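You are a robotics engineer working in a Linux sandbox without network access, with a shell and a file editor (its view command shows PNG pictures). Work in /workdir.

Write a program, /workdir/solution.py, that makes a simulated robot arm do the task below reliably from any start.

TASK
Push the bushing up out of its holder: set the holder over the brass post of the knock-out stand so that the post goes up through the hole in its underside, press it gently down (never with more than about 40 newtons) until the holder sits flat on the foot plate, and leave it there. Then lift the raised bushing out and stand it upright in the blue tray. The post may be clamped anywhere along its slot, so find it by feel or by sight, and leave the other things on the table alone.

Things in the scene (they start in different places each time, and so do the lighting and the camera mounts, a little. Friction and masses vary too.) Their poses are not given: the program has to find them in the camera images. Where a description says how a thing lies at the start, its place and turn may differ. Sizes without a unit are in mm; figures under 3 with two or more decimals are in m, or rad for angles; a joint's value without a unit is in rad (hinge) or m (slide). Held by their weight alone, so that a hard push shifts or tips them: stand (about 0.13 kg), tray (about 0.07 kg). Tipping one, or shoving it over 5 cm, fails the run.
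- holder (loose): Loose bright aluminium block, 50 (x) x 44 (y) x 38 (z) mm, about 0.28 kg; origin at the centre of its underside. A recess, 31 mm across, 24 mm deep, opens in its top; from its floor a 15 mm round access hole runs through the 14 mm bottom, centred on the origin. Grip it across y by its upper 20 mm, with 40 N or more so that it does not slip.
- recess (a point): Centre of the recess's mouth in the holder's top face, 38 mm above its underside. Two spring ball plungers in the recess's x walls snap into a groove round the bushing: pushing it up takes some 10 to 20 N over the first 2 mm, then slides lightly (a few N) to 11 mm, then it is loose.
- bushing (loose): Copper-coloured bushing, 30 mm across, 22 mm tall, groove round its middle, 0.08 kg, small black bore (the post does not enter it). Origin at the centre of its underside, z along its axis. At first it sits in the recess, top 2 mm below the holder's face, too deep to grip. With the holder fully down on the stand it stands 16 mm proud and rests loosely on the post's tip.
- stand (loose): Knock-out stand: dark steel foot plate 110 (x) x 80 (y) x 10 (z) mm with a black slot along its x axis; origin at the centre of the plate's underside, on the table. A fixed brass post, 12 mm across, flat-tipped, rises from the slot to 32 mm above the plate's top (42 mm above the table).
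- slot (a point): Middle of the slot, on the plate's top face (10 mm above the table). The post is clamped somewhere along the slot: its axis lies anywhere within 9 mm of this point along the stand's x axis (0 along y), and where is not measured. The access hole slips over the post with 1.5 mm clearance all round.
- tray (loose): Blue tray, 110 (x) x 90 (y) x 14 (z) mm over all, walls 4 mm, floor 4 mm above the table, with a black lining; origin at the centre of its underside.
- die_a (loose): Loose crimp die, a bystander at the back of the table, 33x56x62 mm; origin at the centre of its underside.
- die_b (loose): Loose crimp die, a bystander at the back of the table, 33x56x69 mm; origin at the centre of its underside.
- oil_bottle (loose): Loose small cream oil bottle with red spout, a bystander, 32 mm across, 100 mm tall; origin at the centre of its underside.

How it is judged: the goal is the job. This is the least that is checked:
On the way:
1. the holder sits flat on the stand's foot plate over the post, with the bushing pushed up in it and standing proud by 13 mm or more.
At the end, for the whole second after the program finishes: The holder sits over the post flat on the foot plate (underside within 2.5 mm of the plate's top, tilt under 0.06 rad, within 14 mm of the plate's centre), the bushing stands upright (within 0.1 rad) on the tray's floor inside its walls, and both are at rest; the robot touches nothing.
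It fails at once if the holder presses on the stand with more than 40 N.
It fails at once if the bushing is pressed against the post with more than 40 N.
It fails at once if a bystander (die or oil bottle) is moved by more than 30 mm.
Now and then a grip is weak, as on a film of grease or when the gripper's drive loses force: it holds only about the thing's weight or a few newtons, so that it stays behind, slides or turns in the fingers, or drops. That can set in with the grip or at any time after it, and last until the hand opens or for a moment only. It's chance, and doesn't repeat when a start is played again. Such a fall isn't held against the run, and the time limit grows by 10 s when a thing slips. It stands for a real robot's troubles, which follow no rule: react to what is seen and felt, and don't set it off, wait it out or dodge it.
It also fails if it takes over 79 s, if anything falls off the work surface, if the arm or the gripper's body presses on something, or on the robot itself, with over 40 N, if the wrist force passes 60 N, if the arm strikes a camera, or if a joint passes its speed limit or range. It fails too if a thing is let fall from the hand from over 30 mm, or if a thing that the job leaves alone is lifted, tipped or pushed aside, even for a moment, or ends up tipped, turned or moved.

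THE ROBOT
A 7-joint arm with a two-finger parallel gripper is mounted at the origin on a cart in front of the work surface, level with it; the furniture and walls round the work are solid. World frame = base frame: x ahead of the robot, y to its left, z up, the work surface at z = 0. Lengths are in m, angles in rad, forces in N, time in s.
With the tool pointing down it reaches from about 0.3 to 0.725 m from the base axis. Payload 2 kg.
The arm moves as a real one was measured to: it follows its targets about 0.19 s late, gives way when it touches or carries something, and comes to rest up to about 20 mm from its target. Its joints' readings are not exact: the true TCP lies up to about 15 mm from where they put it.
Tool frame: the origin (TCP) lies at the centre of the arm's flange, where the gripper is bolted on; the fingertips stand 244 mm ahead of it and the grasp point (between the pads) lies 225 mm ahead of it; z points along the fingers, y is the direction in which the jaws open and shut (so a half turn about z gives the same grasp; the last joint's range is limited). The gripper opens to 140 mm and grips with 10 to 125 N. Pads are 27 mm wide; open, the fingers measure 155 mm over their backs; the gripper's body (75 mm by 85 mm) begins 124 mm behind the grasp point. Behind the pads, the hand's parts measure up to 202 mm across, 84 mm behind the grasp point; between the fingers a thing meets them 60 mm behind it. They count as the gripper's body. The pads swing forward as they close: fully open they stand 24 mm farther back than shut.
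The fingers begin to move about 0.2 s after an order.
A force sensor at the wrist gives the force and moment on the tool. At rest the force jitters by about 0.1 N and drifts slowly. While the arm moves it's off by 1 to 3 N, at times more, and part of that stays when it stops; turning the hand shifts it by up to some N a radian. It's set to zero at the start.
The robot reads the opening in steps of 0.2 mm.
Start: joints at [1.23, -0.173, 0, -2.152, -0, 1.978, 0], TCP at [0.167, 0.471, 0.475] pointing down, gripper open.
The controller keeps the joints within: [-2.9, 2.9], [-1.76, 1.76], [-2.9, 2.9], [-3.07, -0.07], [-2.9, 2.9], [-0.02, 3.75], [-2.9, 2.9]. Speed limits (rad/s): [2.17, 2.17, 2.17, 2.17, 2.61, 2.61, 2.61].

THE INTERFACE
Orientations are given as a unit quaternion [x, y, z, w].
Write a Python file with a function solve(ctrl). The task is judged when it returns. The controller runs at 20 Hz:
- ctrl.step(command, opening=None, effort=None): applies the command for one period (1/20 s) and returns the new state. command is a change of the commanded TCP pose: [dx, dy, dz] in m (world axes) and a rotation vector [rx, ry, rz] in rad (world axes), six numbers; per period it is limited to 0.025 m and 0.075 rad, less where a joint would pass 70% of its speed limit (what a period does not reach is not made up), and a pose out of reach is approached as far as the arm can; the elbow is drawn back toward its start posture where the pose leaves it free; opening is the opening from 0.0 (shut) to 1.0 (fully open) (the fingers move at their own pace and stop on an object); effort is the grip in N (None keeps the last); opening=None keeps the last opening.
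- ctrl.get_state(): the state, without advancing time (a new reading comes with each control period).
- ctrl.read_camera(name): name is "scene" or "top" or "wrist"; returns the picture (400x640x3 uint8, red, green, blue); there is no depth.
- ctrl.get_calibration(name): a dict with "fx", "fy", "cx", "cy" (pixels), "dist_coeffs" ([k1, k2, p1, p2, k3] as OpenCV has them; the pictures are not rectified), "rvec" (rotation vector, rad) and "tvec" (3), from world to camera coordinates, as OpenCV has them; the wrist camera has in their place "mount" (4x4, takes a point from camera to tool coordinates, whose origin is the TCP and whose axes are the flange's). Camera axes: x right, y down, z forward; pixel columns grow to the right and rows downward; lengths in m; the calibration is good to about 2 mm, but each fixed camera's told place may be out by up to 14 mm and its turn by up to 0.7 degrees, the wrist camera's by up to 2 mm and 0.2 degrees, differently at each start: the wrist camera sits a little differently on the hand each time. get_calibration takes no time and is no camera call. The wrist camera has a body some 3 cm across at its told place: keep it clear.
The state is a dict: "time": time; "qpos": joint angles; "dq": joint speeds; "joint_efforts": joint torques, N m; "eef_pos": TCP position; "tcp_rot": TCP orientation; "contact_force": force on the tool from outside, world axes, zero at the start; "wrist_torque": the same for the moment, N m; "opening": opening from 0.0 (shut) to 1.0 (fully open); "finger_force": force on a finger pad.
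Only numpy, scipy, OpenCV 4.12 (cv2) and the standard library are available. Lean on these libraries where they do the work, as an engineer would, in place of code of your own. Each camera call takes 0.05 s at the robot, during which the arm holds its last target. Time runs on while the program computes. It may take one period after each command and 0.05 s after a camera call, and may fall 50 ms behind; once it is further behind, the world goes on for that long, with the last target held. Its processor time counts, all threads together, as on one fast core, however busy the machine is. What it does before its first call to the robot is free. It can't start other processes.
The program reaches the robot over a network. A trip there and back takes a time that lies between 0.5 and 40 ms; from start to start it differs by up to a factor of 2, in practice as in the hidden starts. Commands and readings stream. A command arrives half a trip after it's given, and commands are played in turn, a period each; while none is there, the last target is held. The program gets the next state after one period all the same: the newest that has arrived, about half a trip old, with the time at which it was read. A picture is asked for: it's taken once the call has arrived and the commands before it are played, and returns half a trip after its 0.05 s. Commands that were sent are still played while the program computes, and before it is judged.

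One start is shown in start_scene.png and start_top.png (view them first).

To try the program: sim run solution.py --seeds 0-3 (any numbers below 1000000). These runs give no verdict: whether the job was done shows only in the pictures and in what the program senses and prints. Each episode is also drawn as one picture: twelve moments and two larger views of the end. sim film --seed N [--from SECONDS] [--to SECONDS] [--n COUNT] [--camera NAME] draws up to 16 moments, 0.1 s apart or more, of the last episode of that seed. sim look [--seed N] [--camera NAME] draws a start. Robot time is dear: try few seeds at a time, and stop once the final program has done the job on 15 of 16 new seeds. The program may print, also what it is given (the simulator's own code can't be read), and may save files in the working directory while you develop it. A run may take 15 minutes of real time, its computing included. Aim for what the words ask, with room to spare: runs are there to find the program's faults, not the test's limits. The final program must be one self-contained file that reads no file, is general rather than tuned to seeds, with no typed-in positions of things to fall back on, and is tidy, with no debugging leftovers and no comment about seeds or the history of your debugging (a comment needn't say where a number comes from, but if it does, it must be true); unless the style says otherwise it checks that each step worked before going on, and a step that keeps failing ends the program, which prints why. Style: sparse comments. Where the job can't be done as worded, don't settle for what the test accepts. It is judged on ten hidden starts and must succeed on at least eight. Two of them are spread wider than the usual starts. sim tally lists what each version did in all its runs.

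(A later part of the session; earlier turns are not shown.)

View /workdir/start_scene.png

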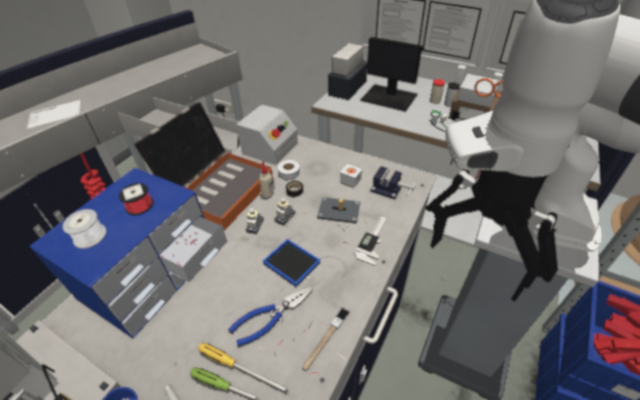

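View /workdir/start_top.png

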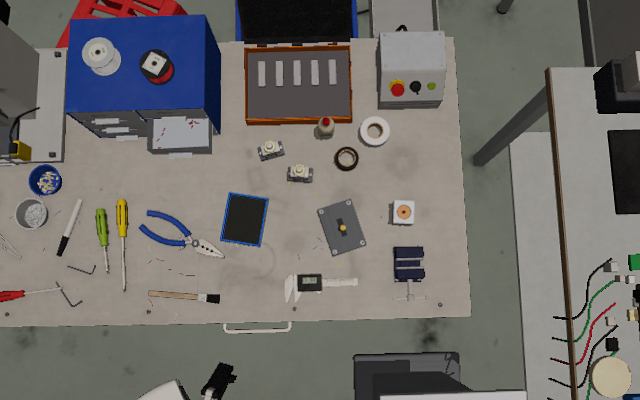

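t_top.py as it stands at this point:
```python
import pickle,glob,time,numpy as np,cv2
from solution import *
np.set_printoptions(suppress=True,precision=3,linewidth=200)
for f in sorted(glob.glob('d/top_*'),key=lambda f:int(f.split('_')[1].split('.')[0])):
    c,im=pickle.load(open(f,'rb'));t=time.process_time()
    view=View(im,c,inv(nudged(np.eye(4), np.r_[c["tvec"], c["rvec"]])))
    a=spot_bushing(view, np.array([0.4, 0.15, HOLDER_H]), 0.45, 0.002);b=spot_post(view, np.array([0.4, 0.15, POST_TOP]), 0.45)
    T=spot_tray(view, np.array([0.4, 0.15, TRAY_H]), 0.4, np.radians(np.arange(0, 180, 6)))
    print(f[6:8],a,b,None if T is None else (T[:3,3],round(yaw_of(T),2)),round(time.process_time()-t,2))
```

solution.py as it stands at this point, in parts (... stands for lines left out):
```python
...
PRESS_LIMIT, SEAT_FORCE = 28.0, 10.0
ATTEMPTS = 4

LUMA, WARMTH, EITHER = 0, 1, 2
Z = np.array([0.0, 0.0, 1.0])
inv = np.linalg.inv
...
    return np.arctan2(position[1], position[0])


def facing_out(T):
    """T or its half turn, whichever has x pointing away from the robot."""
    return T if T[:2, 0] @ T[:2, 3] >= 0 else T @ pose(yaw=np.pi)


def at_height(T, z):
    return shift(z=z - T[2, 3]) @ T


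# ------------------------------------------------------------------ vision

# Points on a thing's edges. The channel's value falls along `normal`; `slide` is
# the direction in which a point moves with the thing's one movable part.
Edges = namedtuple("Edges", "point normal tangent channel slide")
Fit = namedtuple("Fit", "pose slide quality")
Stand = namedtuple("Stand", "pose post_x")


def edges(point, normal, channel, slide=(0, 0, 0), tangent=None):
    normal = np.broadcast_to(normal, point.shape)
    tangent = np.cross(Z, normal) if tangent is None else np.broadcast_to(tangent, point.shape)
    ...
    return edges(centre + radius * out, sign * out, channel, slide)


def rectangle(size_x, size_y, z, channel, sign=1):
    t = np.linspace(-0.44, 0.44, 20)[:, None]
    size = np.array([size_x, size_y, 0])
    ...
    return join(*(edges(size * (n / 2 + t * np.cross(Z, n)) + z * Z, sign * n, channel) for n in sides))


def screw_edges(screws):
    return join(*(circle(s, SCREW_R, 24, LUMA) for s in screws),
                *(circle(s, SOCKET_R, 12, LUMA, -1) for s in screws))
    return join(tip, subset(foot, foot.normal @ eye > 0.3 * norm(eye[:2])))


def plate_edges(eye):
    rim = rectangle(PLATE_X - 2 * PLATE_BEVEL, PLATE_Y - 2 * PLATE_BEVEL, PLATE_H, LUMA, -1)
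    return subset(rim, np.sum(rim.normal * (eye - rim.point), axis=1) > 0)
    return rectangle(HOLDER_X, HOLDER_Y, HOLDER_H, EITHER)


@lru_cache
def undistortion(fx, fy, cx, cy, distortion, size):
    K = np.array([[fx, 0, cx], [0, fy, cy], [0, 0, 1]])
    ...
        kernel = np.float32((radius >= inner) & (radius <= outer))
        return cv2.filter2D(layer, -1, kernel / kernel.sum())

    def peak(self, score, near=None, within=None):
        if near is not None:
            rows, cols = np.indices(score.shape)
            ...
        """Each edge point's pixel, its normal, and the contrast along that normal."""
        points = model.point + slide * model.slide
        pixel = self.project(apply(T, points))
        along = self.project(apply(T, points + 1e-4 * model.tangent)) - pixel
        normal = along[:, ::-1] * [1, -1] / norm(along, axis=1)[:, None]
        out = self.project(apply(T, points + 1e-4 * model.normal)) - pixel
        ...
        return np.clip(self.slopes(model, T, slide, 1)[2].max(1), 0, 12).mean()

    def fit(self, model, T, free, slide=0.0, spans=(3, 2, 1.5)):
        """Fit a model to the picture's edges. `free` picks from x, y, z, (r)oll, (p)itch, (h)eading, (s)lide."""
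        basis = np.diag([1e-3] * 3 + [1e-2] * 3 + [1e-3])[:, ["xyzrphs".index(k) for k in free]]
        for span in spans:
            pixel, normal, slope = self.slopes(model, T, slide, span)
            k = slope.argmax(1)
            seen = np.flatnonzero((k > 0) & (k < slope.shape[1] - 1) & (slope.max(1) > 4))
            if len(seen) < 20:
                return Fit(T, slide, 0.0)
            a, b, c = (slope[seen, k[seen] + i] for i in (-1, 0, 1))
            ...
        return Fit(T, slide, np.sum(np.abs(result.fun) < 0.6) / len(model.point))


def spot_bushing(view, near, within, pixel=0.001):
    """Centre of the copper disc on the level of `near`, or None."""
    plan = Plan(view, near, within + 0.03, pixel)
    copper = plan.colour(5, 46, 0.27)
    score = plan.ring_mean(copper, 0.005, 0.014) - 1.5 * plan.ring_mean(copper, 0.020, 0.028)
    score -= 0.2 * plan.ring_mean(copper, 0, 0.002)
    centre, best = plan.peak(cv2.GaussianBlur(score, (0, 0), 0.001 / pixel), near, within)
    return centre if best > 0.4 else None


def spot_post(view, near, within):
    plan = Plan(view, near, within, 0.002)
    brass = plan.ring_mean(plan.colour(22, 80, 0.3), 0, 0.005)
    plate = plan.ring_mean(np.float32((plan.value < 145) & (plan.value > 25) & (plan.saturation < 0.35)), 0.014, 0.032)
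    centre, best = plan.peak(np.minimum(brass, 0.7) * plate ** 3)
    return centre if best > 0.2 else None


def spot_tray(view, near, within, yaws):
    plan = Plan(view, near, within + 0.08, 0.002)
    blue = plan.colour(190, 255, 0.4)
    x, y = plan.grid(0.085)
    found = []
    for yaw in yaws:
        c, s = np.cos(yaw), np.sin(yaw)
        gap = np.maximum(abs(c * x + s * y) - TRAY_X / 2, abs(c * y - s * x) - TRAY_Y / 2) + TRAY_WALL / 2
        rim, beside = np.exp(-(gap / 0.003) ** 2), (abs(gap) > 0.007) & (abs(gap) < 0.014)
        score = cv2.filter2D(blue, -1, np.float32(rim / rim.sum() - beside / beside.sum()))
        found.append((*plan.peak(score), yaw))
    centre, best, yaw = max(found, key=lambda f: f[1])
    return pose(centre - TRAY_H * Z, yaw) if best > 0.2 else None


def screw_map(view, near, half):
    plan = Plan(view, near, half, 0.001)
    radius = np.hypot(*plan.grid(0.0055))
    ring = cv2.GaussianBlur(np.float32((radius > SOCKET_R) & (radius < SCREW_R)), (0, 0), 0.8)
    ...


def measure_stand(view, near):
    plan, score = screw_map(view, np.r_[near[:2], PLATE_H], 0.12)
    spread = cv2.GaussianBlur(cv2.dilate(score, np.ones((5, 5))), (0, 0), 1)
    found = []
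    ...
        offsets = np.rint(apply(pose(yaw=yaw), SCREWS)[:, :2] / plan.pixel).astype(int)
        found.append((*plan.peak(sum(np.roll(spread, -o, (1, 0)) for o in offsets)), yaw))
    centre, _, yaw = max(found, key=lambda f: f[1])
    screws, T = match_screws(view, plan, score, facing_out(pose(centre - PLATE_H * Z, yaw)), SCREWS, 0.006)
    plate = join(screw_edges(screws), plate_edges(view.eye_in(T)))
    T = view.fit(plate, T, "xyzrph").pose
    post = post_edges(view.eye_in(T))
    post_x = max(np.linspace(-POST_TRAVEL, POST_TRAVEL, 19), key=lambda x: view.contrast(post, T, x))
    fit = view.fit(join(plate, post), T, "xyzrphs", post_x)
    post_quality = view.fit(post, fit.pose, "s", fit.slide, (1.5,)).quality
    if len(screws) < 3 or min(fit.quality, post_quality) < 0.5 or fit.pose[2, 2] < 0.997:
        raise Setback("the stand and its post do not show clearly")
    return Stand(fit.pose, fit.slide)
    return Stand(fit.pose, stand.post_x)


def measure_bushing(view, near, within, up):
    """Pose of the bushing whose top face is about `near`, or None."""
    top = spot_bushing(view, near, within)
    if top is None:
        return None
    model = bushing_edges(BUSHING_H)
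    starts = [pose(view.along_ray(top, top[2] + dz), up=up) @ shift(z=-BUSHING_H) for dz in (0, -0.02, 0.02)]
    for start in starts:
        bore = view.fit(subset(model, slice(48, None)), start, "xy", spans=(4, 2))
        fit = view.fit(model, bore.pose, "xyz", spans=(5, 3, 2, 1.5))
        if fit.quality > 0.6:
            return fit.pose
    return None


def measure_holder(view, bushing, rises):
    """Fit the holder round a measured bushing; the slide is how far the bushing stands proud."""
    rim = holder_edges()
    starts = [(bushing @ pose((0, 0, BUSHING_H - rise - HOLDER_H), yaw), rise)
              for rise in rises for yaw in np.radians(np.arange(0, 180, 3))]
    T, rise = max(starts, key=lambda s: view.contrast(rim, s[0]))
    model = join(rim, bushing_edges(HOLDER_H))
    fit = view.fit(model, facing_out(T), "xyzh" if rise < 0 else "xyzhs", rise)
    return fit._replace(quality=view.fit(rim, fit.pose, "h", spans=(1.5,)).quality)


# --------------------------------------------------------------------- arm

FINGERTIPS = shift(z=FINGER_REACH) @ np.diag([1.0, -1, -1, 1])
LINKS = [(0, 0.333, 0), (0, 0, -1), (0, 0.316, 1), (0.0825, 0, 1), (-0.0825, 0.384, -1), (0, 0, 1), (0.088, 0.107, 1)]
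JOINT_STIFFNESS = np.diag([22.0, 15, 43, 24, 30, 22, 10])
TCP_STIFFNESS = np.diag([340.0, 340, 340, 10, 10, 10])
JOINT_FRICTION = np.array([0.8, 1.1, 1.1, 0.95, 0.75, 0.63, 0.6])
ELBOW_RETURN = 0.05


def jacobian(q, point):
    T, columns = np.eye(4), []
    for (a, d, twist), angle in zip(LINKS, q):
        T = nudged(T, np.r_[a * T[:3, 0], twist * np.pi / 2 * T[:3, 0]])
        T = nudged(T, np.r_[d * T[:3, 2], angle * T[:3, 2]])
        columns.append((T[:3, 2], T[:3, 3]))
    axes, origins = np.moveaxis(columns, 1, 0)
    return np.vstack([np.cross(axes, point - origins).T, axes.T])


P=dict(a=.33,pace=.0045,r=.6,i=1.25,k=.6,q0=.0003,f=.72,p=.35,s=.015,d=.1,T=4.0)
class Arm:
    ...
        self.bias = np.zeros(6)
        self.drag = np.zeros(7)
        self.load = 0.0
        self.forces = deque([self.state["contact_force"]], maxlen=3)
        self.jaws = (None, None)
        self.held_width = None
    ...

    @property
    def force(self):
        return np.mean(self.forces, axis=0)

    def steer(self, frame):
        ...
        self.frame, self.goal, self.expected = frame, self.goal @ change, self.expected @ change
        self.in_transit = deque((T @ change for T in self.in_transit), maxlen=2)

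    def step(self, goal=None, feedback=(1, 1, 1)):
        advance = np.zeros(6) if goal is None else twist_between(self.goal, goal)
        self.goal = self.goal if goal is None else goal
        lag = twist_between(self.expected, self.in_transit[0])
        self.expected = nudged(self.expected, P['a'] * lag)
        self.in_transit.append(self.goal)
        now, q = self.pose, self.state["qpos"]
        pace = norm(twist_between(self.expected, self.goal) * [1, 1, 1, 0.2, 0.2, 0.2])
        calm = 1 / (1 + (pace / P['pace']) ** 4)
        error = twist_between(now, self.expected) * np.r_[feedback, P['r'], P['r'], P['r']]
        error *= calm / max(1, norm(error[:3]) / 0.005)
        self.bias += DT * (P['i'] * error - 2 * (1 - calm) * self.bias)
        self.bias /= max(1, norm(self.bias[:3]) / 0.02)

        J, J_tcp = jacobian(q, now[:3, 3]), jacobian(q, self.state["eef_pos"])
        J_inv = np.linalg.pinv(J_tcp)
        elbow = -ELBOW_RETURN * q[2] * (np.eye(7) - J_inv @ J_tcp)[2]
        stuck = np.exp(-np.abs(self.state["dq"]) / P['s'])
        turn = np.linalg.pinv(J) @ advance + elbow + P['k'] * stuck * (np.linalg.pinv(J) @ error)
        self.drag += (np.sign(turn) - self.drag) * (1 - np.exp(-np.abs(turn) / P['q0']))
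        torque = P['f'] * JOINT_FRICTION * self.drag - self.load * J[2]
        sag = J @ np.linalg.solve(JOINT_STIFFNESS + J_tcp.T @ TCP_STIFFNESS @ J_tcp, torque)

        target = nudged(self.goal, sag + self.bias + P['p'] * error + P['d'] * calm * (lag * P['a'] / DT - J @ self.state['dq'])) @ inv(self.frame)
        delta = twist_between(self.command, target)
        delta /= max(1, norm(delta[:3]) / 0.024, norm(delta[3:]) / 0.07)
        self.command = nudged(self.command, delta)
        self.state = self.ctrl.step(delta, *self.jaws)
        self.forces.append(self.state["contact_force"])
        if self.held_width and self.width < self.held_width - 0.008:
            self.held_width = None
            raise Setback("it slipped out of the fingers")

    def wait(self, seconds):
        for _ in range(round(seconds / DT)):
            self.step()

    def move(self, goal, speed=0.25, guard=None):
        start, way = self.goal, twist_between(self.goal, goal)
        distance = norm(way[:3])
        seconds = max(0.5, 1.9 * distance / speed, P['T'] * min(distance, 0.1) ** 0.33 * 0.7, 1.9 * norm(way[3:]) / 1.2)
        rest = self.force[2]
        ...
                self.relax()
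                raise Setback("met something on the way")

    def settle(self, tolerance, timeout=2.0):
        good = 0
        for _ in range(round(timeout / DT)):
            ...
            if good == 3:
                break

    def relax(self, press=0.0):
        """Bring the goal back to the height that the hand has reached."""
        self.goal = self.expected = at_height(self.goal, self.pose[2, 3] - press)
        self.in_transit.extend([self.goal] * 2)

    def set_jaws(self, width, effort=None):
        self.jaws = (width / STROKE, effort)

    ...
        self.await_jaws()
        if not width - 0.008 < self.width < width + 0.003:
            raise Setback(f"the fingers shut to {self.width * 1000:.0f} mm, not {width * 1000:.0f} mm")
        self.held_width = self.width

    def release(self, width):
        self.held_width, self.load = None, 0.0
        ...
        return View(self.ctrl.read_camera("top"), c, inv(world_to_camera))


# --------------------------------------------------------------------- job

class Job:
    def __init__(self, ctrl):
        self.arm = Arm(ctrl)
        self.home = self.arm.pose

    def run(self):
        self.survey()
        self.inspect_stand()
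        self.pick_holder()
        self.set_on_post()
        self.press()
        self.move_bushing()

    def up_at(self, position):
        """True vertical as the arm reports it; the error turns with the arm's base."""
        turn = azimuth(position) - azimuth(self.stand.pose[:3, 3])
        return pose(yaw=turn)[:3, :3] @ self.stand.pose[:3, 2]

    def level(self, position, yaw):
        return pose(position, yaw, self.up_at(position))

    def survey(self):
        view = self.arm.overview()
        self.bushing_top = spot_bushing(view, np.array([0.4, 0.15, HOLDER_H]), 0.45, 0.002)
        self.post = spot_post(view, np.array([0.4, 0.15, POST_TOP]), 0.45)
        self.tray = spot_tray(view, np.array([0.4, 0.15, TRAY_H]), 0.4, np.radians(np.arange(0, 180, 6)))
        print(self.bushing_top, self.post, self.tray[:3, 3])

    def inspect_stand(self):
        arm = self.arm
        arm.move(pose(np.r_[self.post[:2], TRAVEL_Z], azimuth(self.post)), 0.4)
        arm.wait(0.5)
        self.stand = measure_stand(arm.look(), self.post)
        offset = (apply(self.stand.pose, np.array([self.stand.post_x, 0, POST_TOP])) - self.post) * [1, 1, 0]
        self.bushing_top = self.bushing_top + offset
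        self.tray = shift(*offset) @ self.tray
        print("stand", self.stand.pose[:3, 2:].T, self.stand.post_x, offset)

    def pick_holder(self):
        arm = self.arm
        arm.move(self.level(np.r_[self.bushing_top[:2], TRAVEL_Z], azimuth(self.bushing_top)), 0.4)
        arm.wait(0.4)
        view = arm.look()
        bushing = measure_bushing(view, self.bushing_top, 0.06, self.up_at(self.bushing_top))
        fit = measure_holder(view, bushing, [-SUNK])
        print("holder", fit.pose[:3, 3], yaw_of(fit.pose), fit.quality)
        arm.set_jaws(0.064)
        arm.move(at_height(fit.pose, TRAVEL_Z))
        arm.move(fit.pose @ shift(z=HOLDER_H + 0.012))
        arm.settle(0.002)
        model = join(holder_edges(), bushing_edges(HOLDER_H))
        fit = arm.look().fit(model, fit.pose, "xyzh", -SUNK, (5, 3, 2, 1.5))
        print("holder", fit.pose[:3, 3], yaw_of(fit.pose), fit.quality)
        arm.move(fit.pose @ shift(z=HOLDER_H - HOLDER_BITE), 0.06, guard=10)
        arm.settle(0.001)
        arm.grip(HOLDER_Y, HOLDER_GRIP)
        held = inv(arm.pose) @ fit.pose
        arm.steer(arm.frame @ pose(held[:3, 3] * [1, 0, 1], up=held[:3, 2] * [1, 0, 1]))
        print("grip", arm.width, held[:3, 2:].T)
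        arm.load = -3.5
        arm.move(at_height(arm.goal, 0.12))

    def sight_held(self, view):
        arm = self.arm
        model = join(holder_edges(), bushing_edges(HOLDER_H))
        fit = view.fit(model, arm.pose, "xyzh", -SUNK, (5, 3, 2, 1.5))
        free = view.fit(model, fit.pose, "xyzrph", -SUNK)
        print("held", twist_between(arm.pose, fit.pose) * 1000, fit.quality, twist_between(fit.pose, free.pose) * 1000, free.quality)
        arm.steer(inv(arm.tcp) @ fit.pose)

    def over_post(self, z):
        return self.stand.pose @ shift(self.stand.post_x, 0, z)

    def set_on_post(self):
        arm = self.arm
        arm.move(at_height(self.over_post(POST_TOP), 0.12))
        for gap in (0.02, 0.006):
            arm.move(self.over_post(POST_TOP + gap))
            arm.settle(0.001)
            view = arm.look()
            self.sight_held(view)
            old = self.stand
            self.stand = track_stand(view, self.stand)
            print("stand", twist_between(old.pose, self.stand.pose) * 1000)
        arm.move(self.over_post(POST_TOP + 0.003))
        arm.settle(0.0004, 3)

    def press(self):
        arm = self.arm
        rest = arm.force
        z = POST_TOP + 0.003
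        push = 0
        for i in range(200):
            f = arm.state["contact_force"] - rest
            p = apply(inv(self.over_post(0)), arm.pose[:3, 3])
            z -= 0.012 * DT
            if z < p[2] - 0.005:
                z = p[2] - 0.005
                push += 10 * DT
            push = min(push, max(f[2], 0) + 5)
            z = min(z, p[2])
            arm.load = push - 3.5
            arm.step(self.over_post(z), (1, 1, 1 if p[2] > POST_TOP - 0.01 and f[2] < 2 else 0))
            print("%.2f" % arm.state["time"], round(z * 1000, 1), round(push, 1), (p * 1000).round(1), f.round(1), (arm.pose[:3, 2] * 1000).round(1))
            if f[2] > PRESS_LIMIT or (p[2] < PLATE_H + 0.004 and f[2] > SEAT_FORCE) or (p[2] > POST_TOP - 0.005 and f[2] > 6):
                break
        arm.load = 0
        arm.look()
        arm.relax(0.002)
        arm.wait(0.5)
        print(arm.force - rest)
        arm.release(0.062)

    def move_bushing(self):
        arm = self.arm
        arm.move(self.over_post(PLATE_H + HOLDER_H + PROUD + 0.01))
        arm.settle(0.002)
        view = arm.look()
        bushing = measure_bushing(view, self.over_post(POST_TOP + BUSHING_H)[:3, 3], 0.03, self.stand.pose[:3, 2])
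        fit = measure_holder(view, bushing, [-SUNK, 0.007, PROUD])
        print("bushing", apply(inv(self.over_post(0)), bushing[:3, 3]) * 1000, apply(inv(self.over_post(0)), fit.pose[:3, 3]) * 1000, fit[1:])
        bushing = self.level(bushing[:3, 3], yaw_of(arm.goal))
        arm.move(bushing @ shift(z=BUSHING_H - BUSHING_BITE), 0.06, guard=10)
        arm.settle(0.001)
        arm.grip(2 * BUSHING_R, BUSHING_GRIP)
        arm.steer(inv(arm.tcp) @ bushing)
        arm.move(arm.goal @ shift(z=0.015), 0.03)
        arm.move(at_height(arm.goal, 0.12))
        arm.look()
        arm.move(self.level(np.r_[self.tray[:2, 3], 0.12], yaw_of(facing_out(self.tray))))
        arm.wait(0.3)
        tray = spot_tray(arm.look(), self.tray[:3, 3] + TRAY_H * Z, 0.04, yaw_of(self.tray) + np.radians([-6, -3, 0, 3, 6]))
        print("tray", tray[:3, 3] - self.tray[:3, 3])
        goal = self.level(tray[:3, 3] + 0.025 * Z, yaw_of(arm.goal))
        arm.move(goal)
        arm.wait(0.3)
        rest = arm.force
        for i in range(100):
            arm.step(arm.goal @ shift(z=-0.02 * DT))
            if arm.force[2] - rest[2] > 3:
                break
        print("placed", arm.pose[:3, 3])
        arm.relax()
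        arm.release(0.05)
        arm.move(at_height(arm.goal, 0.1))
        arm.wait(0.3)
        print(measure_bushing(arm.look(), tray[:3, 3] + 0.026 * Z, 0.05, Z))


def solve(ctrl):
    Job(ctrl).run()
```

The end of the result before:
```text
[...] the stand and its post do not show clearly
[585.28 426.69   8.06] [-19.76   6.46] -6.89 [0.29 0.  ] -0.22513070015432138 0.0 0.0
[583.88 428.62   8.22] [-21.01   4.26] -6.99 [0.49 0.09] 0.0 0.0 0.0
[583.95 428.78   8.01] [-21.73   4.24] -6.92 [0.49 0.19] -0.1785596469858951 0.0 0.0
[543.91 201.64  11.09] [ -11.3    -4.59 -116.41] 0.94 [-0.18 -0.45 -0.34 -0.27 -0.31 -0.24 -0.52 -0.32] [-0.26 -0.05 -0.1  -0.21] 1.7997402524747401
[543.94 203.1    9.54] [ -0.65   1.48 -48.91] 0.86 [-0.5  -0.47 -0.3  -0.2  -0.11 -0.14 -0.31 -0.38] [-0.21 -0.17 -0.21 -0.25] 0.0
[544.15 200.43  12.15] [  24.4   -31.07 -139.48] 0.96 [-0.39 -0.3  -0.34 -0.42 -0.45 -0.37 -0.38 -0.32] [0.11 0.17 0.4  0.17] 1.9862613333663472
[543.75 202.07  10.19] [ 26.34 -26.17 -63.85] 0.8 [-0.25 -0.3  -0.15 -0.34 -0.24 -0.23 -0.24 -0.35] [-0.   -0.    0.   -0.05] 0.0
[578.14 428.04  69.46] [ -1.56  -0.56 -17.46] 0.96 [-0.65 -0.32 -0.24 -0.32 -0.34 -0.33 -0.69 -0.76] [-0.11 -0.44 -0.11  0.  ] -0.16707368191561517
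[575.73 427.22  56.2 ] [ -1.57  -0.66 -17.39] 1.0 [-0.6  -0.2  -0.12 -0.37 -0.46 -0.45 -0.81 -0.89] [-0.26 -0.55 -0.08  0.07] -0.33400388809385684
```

```bash
cd /workdir; python3 - <<'E'
s=open('solution.py').read()
def rep(a,b):
    global s
    assert a in s,a
    s=s.replace(a,b)
def between(a,b,new):
    global s
    i=s.index(a);j=s.index(b,i) if b else len(s);s=s[:i]+new+s[j:]
between("DT = 0.05","LUMA, WARMTH",'''DT = 0.05
STROKE, FINGER_REACH, ARM_REACH = 0.140, 0.243, 0.725

HOLDER_X, HOLDER_Y, HOLDER_H, HOLDER_WEIGHT = 0.050, 0.044, 0.038, 3.5
BUSHING_R, BUSHING_H, FACE_R, BORE_R = 0.015, 0.022, 0.0146, 0.0034
SUNK, PROUD = -0.002, 0.016
PLATE_X, PLATE_Y, PLATE_H = 0.110, 0.080, 0.010
POST_R, POST_TOP, POST_TRAVEL = 0.0059, 0.042, 0.009
SCREWS = np.array([[x, y, PLATE_H + 0.0003] for x in (-0.047, 0.047) for y in (-0.032, 0.032)])
SCREW_R, SOCKET_R = 0.0047, 0.0017
TRAY_X, TRAY_Y, TRAY_H, TRAY_WALL, TRAY_FLOOR = 0.110, 0.090, 0.014, 0.004, 0.004

CLEARANCE = 0.115  # above the tallest bystander
HOLDER_BITE, BUSHING_BITE = 0.018, 0.011
HOLDER_GRIP, BUSHING_GRIP = 80.0, 40.0
TOUCH_FORCE, SEAT_FORCE, BUMP_FORCE, PRESS_LIMIT = 3.0, 8.0, 10.0, 28.0
PROBES = 0.0018 * np.array([(0, 0), (1, 0), (-1, 0), (0, 1), (0, -1), (1.3, 1), (-1.3, -1), (1.3, -1), (-1.3, 1)])
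ATTEMPTS = 4

''')
between("def facing_out","def at_height",'''def forward(T):
    """T or its half turn, whichever has x pointing ahead."""
    return T if T[0, 0] >= 0 else T @ pose(yaw=np.pi)


''')
s=s.replace("facing_out","forward")
rep("def at_height","def tilt(T, up):\n    return norm(np.cross(T[:3, 2], up))\n\n\ndef at_height")
rep("# Points on a thing's edges. The channel's value falls along `normal`; `slide` is\n# the direction in which a point moves with the thing's one movable part.","# Points on a thing's level edges. The channel's value falls along `normal` (EITHER: rises\n# or falls); `slide` is the direction in which a point moves with the thing's movable part.")
rep('"point normal tangent channel slide"','"point normal channel slide"')
between("def edges(","def join",'''def edges(point, normal, channel, slide=(0, 0, 0)):
    return Edges(point, np.broadcast_to(normal, point.shape), np.full(len(point), channel),
                 np.broadcast_to(slide, point.shape))


''')
rep("1e-4 * model.tangent","1e-4 * np.cross(Z, model.normal)")
between("def rectangle","def screw_edges",'''def holder_rim(z):
    t = np.linspace(-0.44, 0.44, 20)[:, None]
    size = np.array([HOLDER_X, HOLDER_Y, 0])
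    sides = np.array([[1.0, 0, 0], [-1, 0, 0], [0, 1, 0], [0, -1, 0]])
    return join(*(edges(size * (n / 2 + t * np.cross(Z, n)) + z * Z, n, EITHER) for n in sides))


''')
between("def plate_edges","@lru_cache",'''def bushing_edges(top, eye):
    """The bore, and that part of the face's rim which does not merge with the bushing's side."""
    face = circle(top * Z, FACE_R, 60, WARMTH, slide=Z)
    return join(subset(face, face.normal @ eye < 0.4 * norm(eye[:2])), circle(top * Z, BORE_R, 16, WARMTH, -1, Z))


def holder_edges(eye):
    return join(holder_rim(HOLDER_H), bushing_edges(HOLDER_H, eye))


def held_holder_edges(eye):
    """The holder's edges that the fingers leave in sight, with the near edge of its underside."""
    top, bottom = holder_rim(HOLDER_H), holder_rim(0)
    return join(subset(top, (top.normal[:, 0] != 0) | (top.point[:, 0] < -0.015)),
                subset(bottom, bottom.normal[:, 0] < 0), bushing_edges(HOLDER_H, eye))


''')
rep("""    def peak(self""",'''    def find_rectangle(self, layer, size, kernel, yaws, allowed=1.0):
        """Best (centre, score, yaw) for a kernel given as a function of distance outside the rectangle."""
        x, y = self.grid(0.085)
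        found = []
        for yaw in yaws:
            c, s = np.cos(yaw), np.sin(yaw)
            outside = np.maximum(abs(c * x + s * y) - size[0] / 2, abs(c * y - s * x) - size[1] / 2)
            plus, minus = kernel(outside)
            score = cv2.filter2D(layer, -1, np.float32(plus / plus.sum() - minus / minus.sum()))
            found.append((*self.peak(score * allowed), yaw))
        return max(found, key=lambda f: f[1])

    def peak(self''')
rep("if len(seen) < 20:","if len(seen) < 15:")
rep('''"""Fit a model to the picture's edges. `free` picks from x, y, z, (r)oll, (p)itch, (h)eading, (s)lide."""''','''"""Fit a model to the picture. `free` picks from its own x, y, z, (r)oll, (p)itch, (h)eading, (s)lide."""''')
between("def spot_bushing","def screw_map",'''def spot_bushing(view, near, within, pixel=0.001):
    """Centre of the copper face, on the level of `near`."""
    plan = Plan(view, near, within + 0.03, pixel)
    copper = plan.colour(5, 46, 0.27)
    disc = plan.ring_mean(copper, 0.005, 0.014) - 1.5 * plan.ring_mean(copper, 0.020, 0.028)
    centre, best = plan.peak(disc, near, within)
    if best < 0.45:
        raise Setback("the bushing's face is not in sight")
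    warmth = plan.rgb[..., 0] - plan.rgb[..., 2]
    return plan.peak(plan.ring_mean(warmth, 0.004, 0.007) - plan.ring_mean(warmth, 0, 0.003), centre, 0.008)[0]


def spot_stand(view, near, within):
    plan = Plan(view, near, within, 0.003)
    steel = np.float32((plan.value < 145) & (plan.value > 25) & (plan.saturation < 0.35))
    brass = plan.ring_mean(plan.colour(22, 80, 0.3), 0, 0.005) > 0.4
    centre, best, _ = plan.find_rectangle(
        steel, (PLATE_X, PLATE_Y), lambda d: (d < -0.003, (d > 0.004) & (d < 0.014)),
        np.radians(np.arange(0, 180, 12)), cv2.dilate(np.float32(brass), np.ones((13, 13))))
    if best < 0.35:
        raise Setback("the stand is not in sight")
    return centre


def spot_tray(view, near, within, yaws, pixel):
    plan = Plan(view, near, within, pixel)
    centre, best, yaw = plan.find_rectangle(
        plan.colour(190, 255, 0.4), (TRAY_X - TRAY_WALL, TRAY_Y - TRAY_WALL),
        lambda d: (np.exp(-(d / 0.003) ** 2), (abs(d) > 0.007) & (abs(d) < 0.014)), yaws)
    if best < 0.3:
        raise Setback("the tray is not in sight")
    return forward(pose(centre - TRAY_H * Z, yaw))


''')
rep("plan, score = screw_map(view, np.r_[near[:2], PLATE_H], 0.12)","plan, score = screw_map(view, near, 0.12)")
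rep("plate = join(screw_edges(screws), plate_edges(view.eye_in(T)))","plate = screw_edges(screws)")
rep('''T = view.fit(plate, T, "xyzrph").pose''','''T = view.fit(plate, T, "xyzrph", spans=(2, 1.5)).pose''')
rep('''"xyzrphs", post_x)''','''"xyzrphs", post_x, (2, 1.5))''')
rep("if len(screws) < 3 or min(fit.quality, post_quality) < 0.5 or fit.pose[2, 2] < 0.997:","if len(screws) < 4 or fit.quality < 0.6 or post_quality < 0.4 or tilt(fit.pose, Z) > 0.07:")
between("def measure_bushing","# -------------------------------------------------------------------"+"-- arm",'''def measure_bushing(view, near, within, up):
    """Pose of the upright bushing whose face is about `near`."""
    start = pose(spot_bushing(view, near, within), up=up) @ shift(z=-BUSHING_H)
    fit = view.fit(bushing_edges(BUSHING_H, view.eye_in(start)), start, "xyz")
    if fit.quality < 0.5:
        raise Setback("the bushing does not show upright")
    return fit.pose


def measure_holder(view, bushing, rises):
    """Fit the holder round a measured bushing; the fit's slide is how far that stands proud."""
    rim = holder_rim(HOLDER_H)
    starts = [(forward(bushing @ pose((0, 0, BUSHING_H - rise - HOLDER_H), yaw)), rise)
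              for rise in rises for yaw in np.radians(np.arange(0, 180, 3))]
    T, rise = max(starts, key=lambda s: view.contrast(rim, s[0]))
    return refine_holder(view, T, rise, "s" if len(rises) > 1 else "")


def refine_holder(view, T, rise, free=""):
    model = holder_edges(view.eye_in(T))
    fit = view.fit(model, T, "xyzh" + free, rise, (4, 3, 2, 1.5))
    leaning = view.fit(model, fit.pose, "xyzrph" + free, fit.slide, (3, 2, 1.5))
    if tilt(leaning.pose, T[:3, 2]) > 0.08 and leaning.quality > fit.quality + 0.1:
        fit = leaning
    if fit.quality < 0.55:
        raise Setback("the holder does not show upright")
    return fit


def measure_held_holder(view, expected):
    """Where the holder is in the fingers, in which it may have slid or turned."""
    model = held_holder_edges(view.eye_in(expected))
    fit = view.fit(model, expected, "xyzp", SUNK)
    if fit.quality < 0.7:
        to_face = (HOLDER_H + SUNK) * Z
        face = spot_bushing(view, apply(expected, to_face), 0.025)
        starts = [nudged(expected, np.r_[view.along_ray(face, face[2] + dz) - expected[:3, 3], pitch * expected[:3, 1]])
                  @ shift(*-to_face) for dz in np.arange(-0.018, 0.013, 0.003) for pitch in np.arange(-0.5, 0.51, 0.05)]
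        start = max(starts, key=lambda T: view.contrast(model, T, SUNK))
        fit = max(fit, view.fit(model, start, "xyzp", SUNK), key=lambda f: f.quality)
    if fit.quality < 0.55 or tilt(fit.pose, expected[:3, 2]) > 0.35:
        raise Setback("the holder has shifted in the fingers")
    return fit.pose


''')
between("P=dict(","class Arm","")
between("    def step(self, goal=None","    def wait",'''    def step(self, goal=None, feedback=(1, 1, 1)):
        """One period toward `goal`; `feedback` weighs the position error along each axis."""
        goal = self.goal if goal is None else goal
        advance, self.goal = twist_between(self.goal, goal), goal
        catch_up = 0.33 * twist_between(self.expected, self.in_transit[0])
        self.expected = nudged(self.expected, catch_up)
        self.in_transit.append(goal)

        # Feedback fades out in fast moves, where the lag is too uncertain for it.
        pace = norm(twist_between(self.expected, goal) * [1, 1, 1, 0.2, 0.2, 0.2])
        calm = 1 / (1 + (pace / 0.0045) ** 4)
        error = twist_between(self.pose, self.expected) * np.r_[feedback, 0.6, 0.6, 0.6]
        error *= calm / max(1, norm(error[:3]) / 0.005)
        self.bias += DT * (1.25 * error - 2 * (1 - calm) * self.bias)
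        self.bias /= max(1, norm(self.bias[:3]) / 0.02)
        J = jacobian(self.state["qpos"], self.pose[:3, 3])
        damping = 0.1 * calm * (catch_up / DT - J @ self.state["dq"])
        offset = self.sag(J, advance, error) + self.bias + 0.35 * error + damping

        delta = twist_between(self.command, nudged(goal, offset) @ inv(self.frame))
        delta /= max(1, norm(delta[:3]) / 0.024, norm(delta[3:]) / 0.07)
        self.command = nudged(self.command, delta)
        self.state = self.ctrl.step(delta, *self.jaws)
        self.forces.append(self.state["contact_force"][2])
        if self.held_width and self.width < self.held_width - 0.008:
            self.held_width = None
            raise Setback("it slipped out of the fingers")

    def sag(self, J, advance, error):
        """How far the command must lead to overcome joint friction and the upward `load`."""
        q = self.state["qpos"]
        J_inv, J_tcp = np.linalg.pinv(J), jacobian(q, self.state["eef_pos"])
        elbow = -ELBOW_RETURN * q[2] * (np.eye(7) - J_inv @ J)[2]
        stuck = np.exp(-np.abs(self.state["dq"]) / 0.015)
        turn = J_inv @ advance + elbow + 0.6 * stuck * (J_inv @ error)
        self.drag += (np.sign(turn) - self.drag) * (1 - np.exp(-np.abs(turn) / 0.0003))
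        torque = 0.72 * JOINT_FRICTION * self.drag - self.load * J[2]
        return J @ np.linalg.solve(JOINT_STIFFNESS + J_tcp.T @ TCP_STIFFNESS @ J_tcp, torque)

''')
rep('deque([self.state["contact_force"]], maxlen=3)','deque([0.0], maxlen=3)')
rep("return np.mean(self.forces, axis=0)","return np.mean(self.forces)")
between("    def move(self","    def settle",'''    def move(self, goal, speed=0.3, guarded=False):
        start, way = self.goal, twist_between(self.goal, goal)
        distance = norm(way[:3])
        seconds = max(0.5, 1.9 * distance / speed, 2.8 * np.cbrt(min(distance, 0.1)), 1.6 * norm(way[3:]))
        rest = self.force
        for t in np.linspace(0, 1, int(seconds / DT) + 2)[1:]:
            self.step(nudged(start, way * t ** 3 * (10 - 15 * t + 6 * t * t)))
            if guarded and self.force - rest > BUMP_FORCE:
                raise Setback("met something on the way down")

    def lower(self, distance, speed):
        """Go down until something is felt; tell whether it was."""
        rest = self.force
        for _ in range(int(distance / speed / DT)):
            self.step(shift(z=-speed * DT) @ self.goal)
            if self.force - rest > TOUCH_FORCE:
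                self.relax()
                return True
        return False

''')
rep("""    def relax(self, press=0.0):""","    def relax(self):")
rep("self.pose[2, 3] - press)","self.pose[2, 3])")
rep("        self.in_transit.extend([self.goal] * 2)\n","        self.in_transit.extend([self.goal] * 2)\n        self.bias[2] = 0\n")
rep("""        self.held_width = self.width
""","""        if self.state["finger_force"] < effort / 2:
            raise Setback("the grip is weak")
        self.held_width = self.width
""")
between("class Job:",None,'''class Job:
    def __init__(self, ctrl):
        self.arm = Arm(ctrl)
        self.home = self.arm.pose
        self.stand = self.stand_guess = self.tray = None
        self.face = None  # where the bushing's face was last known to be
        self.picked_from = None
        self.top_error = np.zeros(3)

    def run(self):
        self.attempt("find the things on the table", self.survey)
        self.attempt("measure the stand", self.inspect_stand)
        self.attempt("press the holder down on the stand", self.seat_holder)
        self.attempt("stand the bushing in the tray", self.move_bushing)

    def attempt(self, what, step):
        for _ in range(ATTEMPTS):
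            try:
                return step()
            except Setback as setback:
                reason = setback
            print(f"{self.arm.state['time']:.1f} s: trying to {what}: {reason}")
            self.recover()
        raise Failure(f"could not {what}: {reason}")

    def recover(self):
        """End with an empty hand, clear of everything."""
        arm = self.arm
        if self.picked_from is not None:
            arm.relax()
            try:
                if arm.held_width and not self.on_post(arm.pose):
                    self.set_down(self.picked_from)
            except Setback as setback:
                print(f"while putting it back: {setback}")
            self.face = np.r_[arm.pose[:2, 3], self.table + HOLDER_H]
            self.picked_from = None
            arm.release(arm.width + 0.02)
        if self.stand:
            self.rise()

    @property
    def table(self):
        return self.stand.pose[2, 3]

    def up_at(self, position):
        """True vertical as the arm reports it; the error turns with the arm's base."""
        turn = azimuth(position) - azimuth(self.stand.pose[:3, 3])
        return pose(yaw=turn)[:3, :3] @ self.stand.pose[:3, 2]

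    def level(self, position, yaw):
        return pose(position, yaw, self.up_at(position))

    def over_post(self, z, offset=(0, 0)):
        return self.stand.pose @ shift(self.stand.post_x + offset[0], offset[1], z)

    def from_post(self, T):
        return apply(inv(self.over_post(0)), T[:3, 3])

    def on_post(self, T):
        p = self.from_post(T)
        return norm(p[:2]) < 0.006 and p[2] < POST_TOP - 0.004

    def rise(self):
        if self.arm.goal[2, 3] < self.table + CLEARANCE - 0.005:
            self.arm.move(at_height(self.arm.goal, self.table + CLEARANCE))

    def travel(self, T):
        self.rise()
        self.arm.move(at_height(T, self.table + CLEARANCE))

    def look_down(self, point, z):
        arm = self.arm
        xy = point[:2] * min(1, ARM_REACH / norm(point[:2]))
        arm.set_jaws(STROKE)
        arm.move(pose(np.r_[xy, z], azimuth(point) / 2), 0.45)
        arm.wait(0.5)
        return arm.look()

    def survey(self):
        view, within = self.arm.overview(), ARM_REACH + 0.1
        self.face = spot_bushing(view, HOLDER_H * Z, within, 0.002)
        self.stand_guess = spot_stand(view, PLATE_H * Z, within)
        self.tray = spot_tray(view, TRAY_H * Z, within, np.radians(np.arange(0, 180, 6)), 0.003)

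    def inspect_stand(self):
        guess = self.stand_guess
        try:
            self.stand = measure_stand(self.look_down(guess, CLEARANCE + 0.005), guess)
        except Setback:
            self.stand_guess = guess - [0.015, 0, 0]
            raise
        self.top_error = self.stand.pose[:3, 3] + PLATE_H * Z - guess
        self.face = self.face + self.top_error
        self.tray = shift(*self.top_error) @ self.tray

    def find_bushing(self):
        """A picture from above the bushing, and the bushing's pose."""
        z = self.table + CLEARANCE
        view = self.look_down(self.face, z)
        try:
            face = spot_bushing(view, self.face, 0.15)
        except Setback:
            self.arm.move(self.home, 0.45)
            face = spot_bushing(self.arm.overview(), HOLDER_H * Z, ARM_REACH + 0.1, 0.002) + self.top_error
            view = None
        if view is None or norm(face - self.face) > 0.04:
            view = self.look_down(face, z)
        self.face = face
        return view, measure_bushing(view, face, 0.05, self.up_at(face))

    def seat_holder(self):
        view, bushing = self.find_bushing()
        near_post = norm(self.from_post(bushing)[:2]) < 0.015
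        holder = measure_holder(view, bushing, [SUNK, 0.004, 0.01, PROUD] if near_post else [SUNK])
        if norm(self.from_post(holder.pose)[:2]) < 0.09 or self.disturbed:
            self.stand = track_stand(view, self.stand)
        self.disturbed = True
        if self.is_seated(holder):
            return
        self.grasp_holder(holder)
        if not self.on_post(self.arm.pose):
            self.lift_holder()
            self.thread_holder()
        self.press()
        if not self.is_seated(self.inspect_seat()):
            raise Setback("the holder is not fully down")

    def is_seated(self, holder):
        p = self.from_post(holder.pose)
        print("seat", p * 1000, holder[1:], tilt(holder.pose, self.stand.pose[:3, 2]))
        return (self.on_post(holder.pose) and p[2] < PLATE_H + 0.004 and holder.slide > PROUD - 0.002
                and tilt(holder.pose, self.stand.pose[:3, 2]) < 0.05)

    def grasp_holder(self, holder):
        arm = self.arm
        arm.set_jaws(HOLDER_Y + 0.02)
        self.travel(holder.pose)
        arm.move(holder.pose @ shift(z=HOLDER_H + max(holder.slide, 0) + 0.012), guarded=True)
        arm.settle(0.002, 1.0)
        holder = refine_holder(arm.look(), holder.pose, holder.slide)
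        print("holder", holder.pose[:3, 3] * 1000, holder[1:])
        T = holder.pose
        arm.move(T @ shift(z=HOLDER_H - HOLDER_BITE), guarded=True)
        arm.settle(0.0015, 1.0)
        self.picked_from = self.level(T[:3, 3], yaw_of(T))
        arm.grip(HOLDER_Y, HOLDER_GRIP)
        held = inv(arm.pose) @ T  # the jaws centre it and square it across y
        arm.steer(arm.frame @ pose(held[:3, 3] * [1, 0, 1], up=held[:3, 2] * [1, 0, 1]))

    def sight_holder(self, view):
        """Steer by the holder as it now sits in the fingers; tell how far it has moved in them."""
        arm = self.arm
        seen = measure_held_holder(view, arm.pose)
        moved = norm(seen[:3, 3] - arm.pose[:3, 3])
        print("held", twist_between(np.eye(4), inv(arm.pose) @ seen) * 1000)
        arm.steer(inv(arm.tcp) @ seen)
        return moved

    def lift_holder(self):
        arm = self.arm
        arm.load = -HOLDER_WEIGHT
        arm.move(arm.goal @ shift(z=0.02))
        arm.wait(0.2)
        if self.sight_holder(arm.look()) > 0.005:
            raise Setback("the holder slides in the fingers")

    def thread_holder(self):
        """Bring the holder's access hole over the post and a little way down it."""
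        arm = self.arm
        self.travel(self.over_post(0))
        arm.move(self.over_post(POST_TOP + 0.025), guarded=True)
        arm.settle(0.002, 0.6)
        self.sight_holder_and_stand()
        for offset in PROBES:
            arm.move(self.over_post(POST_TOP + 0.006, offset))
            arm.settle(0.001, 1.0)
            self.sight_holder_and_stand()
            arm.move(self.over_post(POST_TOP + 0.003, offset))
            arm.settle(0.0005, 2.5)
            touched = arm.lower(0.013, 0.012)
            print("probe", offset, touched, self.from_post(arm.pose) * 1000)
            if not touched or self.from_post(arm.pose)[2] < POST_TOP - 0.006:
                return
        raise Setback("the post does not enter the hole")

    def sight_holder_and_stand(self):
        view = self.arm.look()
        self.sight_holder(view)
        self.stand = track_stand(view, self.stand)

    def press(self):
        """Ramp up the force while the holder is blocked, and take it off again as soon as it gives."""
        arm = self.arm
        offset = self.from_post(arm.goal)
        if tilt(arm.goal, self.stand.pose[:3, 2]) > 0.03 or norm(offset[:2]) > 0.003:
            arm.move(self.over_post(offset[2]))
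            offset = self.from_post(arm.goal)
        rest, weight, z, push, peak = arm.force, arm.load, offset[2], 0.0, 0
        for _ in range(round(8 / DT)):
            force, reached = arm.forces[-1] - rest, self.from_post(arm.pose)[2]
            peak = max(peak, force) if reached > 0.02 else peak
            seated = reached < PLATE_H + 0.003 and force > SEAT_FORCE
            if seated or force > PRESS_LIMIT or reached < PLATE_H - 0.01:
                break
            z = min(z - 0.012 * DT, reached)
            if z < reached - 0.005:
                z, push = reached - 0.005, push + 10 * DT
            push = min(push, max(force, 0) + 5)
            arm.load = weight + push
            arm.step(self.over_post(z, offset), (1, 1, 0))
        print("pressed", self.from_post(arm.pose) * 1000, peak, force)
        arm.load = 0.0
        arm.relax()
        arm.wait(0.3)
        self.picked_from = None
        self.face = self.over_post(POST_TOP + BUSHING_H / 2)[:3, 3]
        arm.release(HOLDER_Y + 0.018)

    def inspect_seat(self):
        arm = self.arm
        arm.move(self.over_post(POST_TOP + BUSHING_H + 0.012))
        arm.settle(0.002, 0.6)
        view = arm.look()
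        self.stand = track_stand(view, self.stand)
        bushing = measure_bushing(view, self.face, 0.03, self.stand.pose[:3, 2])
        return measure_holder(view, bushing, [SUNK, 0.004, 0.01, PROUD])

    def move_bushing(self):
        arm = self.arm
        if self.from_post(arm.pose)[2] > CLEARANCE - 0.02:
            _, bushing = self.find_bushing()
            if self.in_tray(bushing):
                return
            arm.set_jaws(2 * BUSHING_R + 0.022)
            approach = self.level(bushing[:3, 3], self.free_yaw(bushing))
            self.travel(approach)
            arm.move(approach @ shift(z=BUSHING_H + 0.012), guarded=True)
            arm.settle(0.002, 1.0)
        self.grasp_bushing()
        self.lift_bushing()
        self.travel(self.level(self.tray[:3, 3], yaw_of(self.tray)))
        arm.wait(0.3)
        self.tray = spot_tray(arm.look(), self.tray[:3, 3] + TRAY_H * Z, 0.11,
                              yaw_of(self.tray) + np.radians(np.arange(-6, 7, 3)), 0.002)
        self.picked_from = self.level(self.tray[:3, 3] + TRAY_FLOOR * Z, yaw_of(arm.goal))
        self.set_down(self.picked_from)
        self.face = self.picked_from[:3, 3] + BUSHING_H * Z
        self.picked_from = None
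        arm.release(2 * BUSHING_R + 0.02)
        self.rise()
        arm.wait(0.3)
        if not self.in_tray(measure_bushing(arm.look(), self.face, 0.06, self.up_at(self.face))):
            raise Setback("the bushing is not on the tray's floor")

    def free_yaw(self, bushing):
        """Heading at which the fingers pass on either side of the bushing, clear of the holder."""
        p = self.from_post(bushing)
        beside = 0.02 < norm(p[:2]) < 0.08
        return yaw_of(forward(self.stand.pose @ pose(yaw=azimuth(p) if beside else 0)))

    def grasp_bushing(self):
        arm = self.arm
        view = arm.look()
        bushing = measure_bushing(view, self.face, 0.04, self.up_at(self.face))
        face = apply(bushing, BUSHING_H * Z)
        p = self.from_post(bushing)
        if norm(p[:2]) < 0.007 and abs(p[2] - POST_TOP) < 0.007:
            face = view.along_ray(face, self.over_post(POST_TOP + BUSHING_H)[2, 3])
        print("bushing", p * 1000)
        bushing = self.level(face, yaw_of(arm.goal)) @ shift(z=-BUSHING_H)
        arm.move(bushing @ shift(z=BUSHING_H - BUSHING_BITE), guarded=True)
        arm.settle(0.001, 1.5)
        self.picked_from = bushing
        arm.grip(2 * BUSHING_R, BUSHING_GRIP)
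        arm.steer(inv(arm.tcp) @ bushing)

    def lift_bushing(self):
        arm = self.arm
        arm.move(arm.goal @ shift(z=0.02), 0.035)
        arm.wait(0.2)
        seen = measure_bushing(arm.look(), apply(arm.pose, BUSHING_H * Z), 0.025, arm.pose[:3, 2])
        print("held bushing", apply(inv(arm.pose), seen[:3, 3]) * 1000)
        if norm(seen[:3, 3] - arm.pose[:3, 3]) > 0.007:
            raise Setback("the bushing slides in the fingers")

    def set_down(self, place):
        arm = self.arm
        if norm(place[:2, 3] - arm.goal[:2, 3]) > 0.03:
            self.travel(place)
        arm.move(place @ shift(z=0.018), guarded=True)
        arm.wait(0.3)
        if not arm.lower(0.04, 0.018):
            raise Setback("felt nothing to set it down on")
        print("set down", (arm.pose[:3, 3] - place[:3, 3]) * 1000)

    def in_tray(self, bushing):
        p = apply(inv(self.tray), bushing[:3, 3])
        print("in tray", p * 1000)
        room = np.array([TRAY_X, TRAY_Y]) / 2 - TRAY_WALL - BUSHING_R - 0.005
        return np.all(np.abs(p[:2]) < room) and p[2] < TRAY_FLOOR + 0.015


def solve(ctrl):
    try:
        Job(ctrl).run()
        print("done: the holder is on the stand and the bushing stands in the tray")
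    except Failure as failure:
        print(f"stopped: {failure}")
''')
rep("        self.picked_from = None\n        self.top_error","        self.picked_from = None\n        self.disturbed = False\n        self.top_error")
open('solution.py','w').write(s)
E
cat > t_top.py <<'E'
import pickle,glob,time,numpy as np,cv2
from solution import *
np.set_printoptions(suppress=True,precision=3,linewidth=200)
of=Plan.find_rectangle
def fr(self,layer,size,k,yaws,allowed=1.0):
    r=of(self,layer,size,k,yaws,allowed);m=np.ones(layer.shape,'f4')*allowed;c=((r[0]-self.origin)/self.pixel).astype(int);cv2.circle(m,(int(c[0]),int(c[1])),35,0,-1)
    print('%.2f/%.2f'%(r[1],of(self,layer,size,k,yaws,m)[1]),end=' ');return r
Plan.find_rectangle=fr
for f in sorted(glob.glob('d/top_*'),key=lambda f:int(f.split('_')[1].split('.')[0])):
    c,im=pickle.load(open(f,'rb'));t=time.process_time()
    view=View(im,c,inv(nudged(np.eye(4), np.r_[c["tvec"], c["rvec"]])));w=.825
    a=spot_bushing(view,HOLDER_H*Z,w,.002);b=spot_stand(view,PLATE_H*Z,w);T=spot_tray(view,TRAY_H*Z,w,np.radians(np.arange(0, 180, 6)),.003)
    print(f[6:8],a,b,T[:3,3],round(yaw_of(T),2),round(time.process_time()-t,2))
E
python3 t_top.py
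```

```text
0.96/0.39 0.79/0.26 0. [0.521 0.225 0.038] [0.558 0.45  0.01 ] [0.642 0.066 0.   ] 0.0 1.82
0.93/0.41 0.84/0.26 1. [0.529 0.209 0.038] [0.534 0.348 0.01 ] [0.588 0.012 0.   ] -0.21 2.58
0.95/0.44 0.77/0.26 2. [0.693 0.061 0.038] [0.534 0.279 0.01 ] [0.561 0.405 0.   ] -0.31 1.67
0.94/0.43 0.81/0.26 3. [0.563 0.147 0.038] [0.657 0.033 0.01 ] [0.555 0.363 0.   ] 0.1 2.69
0.96/0.36 0.70/0.27 4. [0.519 0.065 0.038] [0.534 0.171 0.01 ] [0.498 0.342 0.   ] -0.21 1.92
0.95/0.55 0.74/0.27 5. [0.571 0.301 0.038] [0.645 0.027 0.01 ] [0.525 0.183 0.   ] -0.31 2.18
0.91/0.38 0.79/0.26 6. [0.463 0.415 0.038] [0.564 0.006 0.01 ] [0.558 0.135 0.   ] -0.1 2.64
0.96/0.48 0.82/0.27 7. [0.587 0.163 0.038] [0.624 0.045 0.01 ] [0.531 0.435 0.   ] 0.21 2.18
0.93/0.45 0.78/0.26 8. [0.481 0.283 0.038] [0.582 0.39  0.01 ] [0.555 0.048 0.   ] -0.1 2.08
0.95/0.38 0.75/0.27 9. [0.577 0.325 0.038] [0.675 0.042 0.01 ] [0.51  0.423 0.   ] 0.21 2.12
0.93/0.46 0.76/0.29 10 [0.565 0.163 0.038] [0.603 0.048 0.01 ] [0.609 0.345 0.   ] 0.21 2.51
0.92/0.64 0.86/0.33 11 [0.531 0.403 0.038] [0.492 0.228 0.01 ] [0.603 0.069 0.   ] -0.21 1.69
0.94/0.46 0.78/0.26 12 [0.593 0.325 0.038] [0.507 0.198 0.01 ] [0.546 0.435 0.   ] -0.21 1.77
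0.90/0.35 0.76/0.26 13 [0.623 0.289 0.038] [0.657 0.027 0.01 ] [0.549 0.435 0.   ] 0.0 1.83
0.96/0.47 0.79/0.26 14 [0.491 0.327 0.038] [0.615 0.369 0.01 ] [0.606 0.063 0.   ] 0.1 1.77
0.95/0.40 0.74/0.27 15 [0.583 0.367 0.038] [0.507 0.246 0.01 ] [0.585 0.075 0.   ] -0.1 1.84
0.95/0.69 0.81/0.26 16 [0.521 0.143 0.038] [0.618 0.045 0.01 ] [0.528 0.273 0.   ] 0.21 2.06
0.95/0.40 0.74/0.26 17 [0.495 0.403 0.038] [0.507 0.261 0.01 ] [0.633 0.042 0.   ] 0.1 1.76
0.95/0.45 0.76/0.27 18 [0.609 0.307 0.038] [0.501 0.231 0.01 ] [0.621 0.054 0.   ] 0.0 2.21
0.95/0.33 0.80/0.26 19 [0.537 0.357 0.038] [0.564 0.453 0.01 ] [0.681 0.042 0.   ] 0.0 1.96
0.90/0.45 0.74/0.27 20 [0.513 0.289 0.038] [0.549 0.18  0.01 ] [0.615 0.009 0.   ] 0.31 2.11
0.95/0.39 0.77/0.26 21 [0.517 0.331 0.038] [0.651 0.051 0.01 ] [0.567 0.216 0.   ] -0.21 1.8
0.93/0.44 0.79/0.26 22 [0.401 0.439 0.038] [0.609 0.108 0.01 ] [0.552 0.216 0.   ] 0.21 1.77
0.83/0.62 0.81/0.27 23 [0.619 0.127 0.038] [0.501 0.216 0.01 ] [0.519 0.36  0.   ] -0.21 1.72
```

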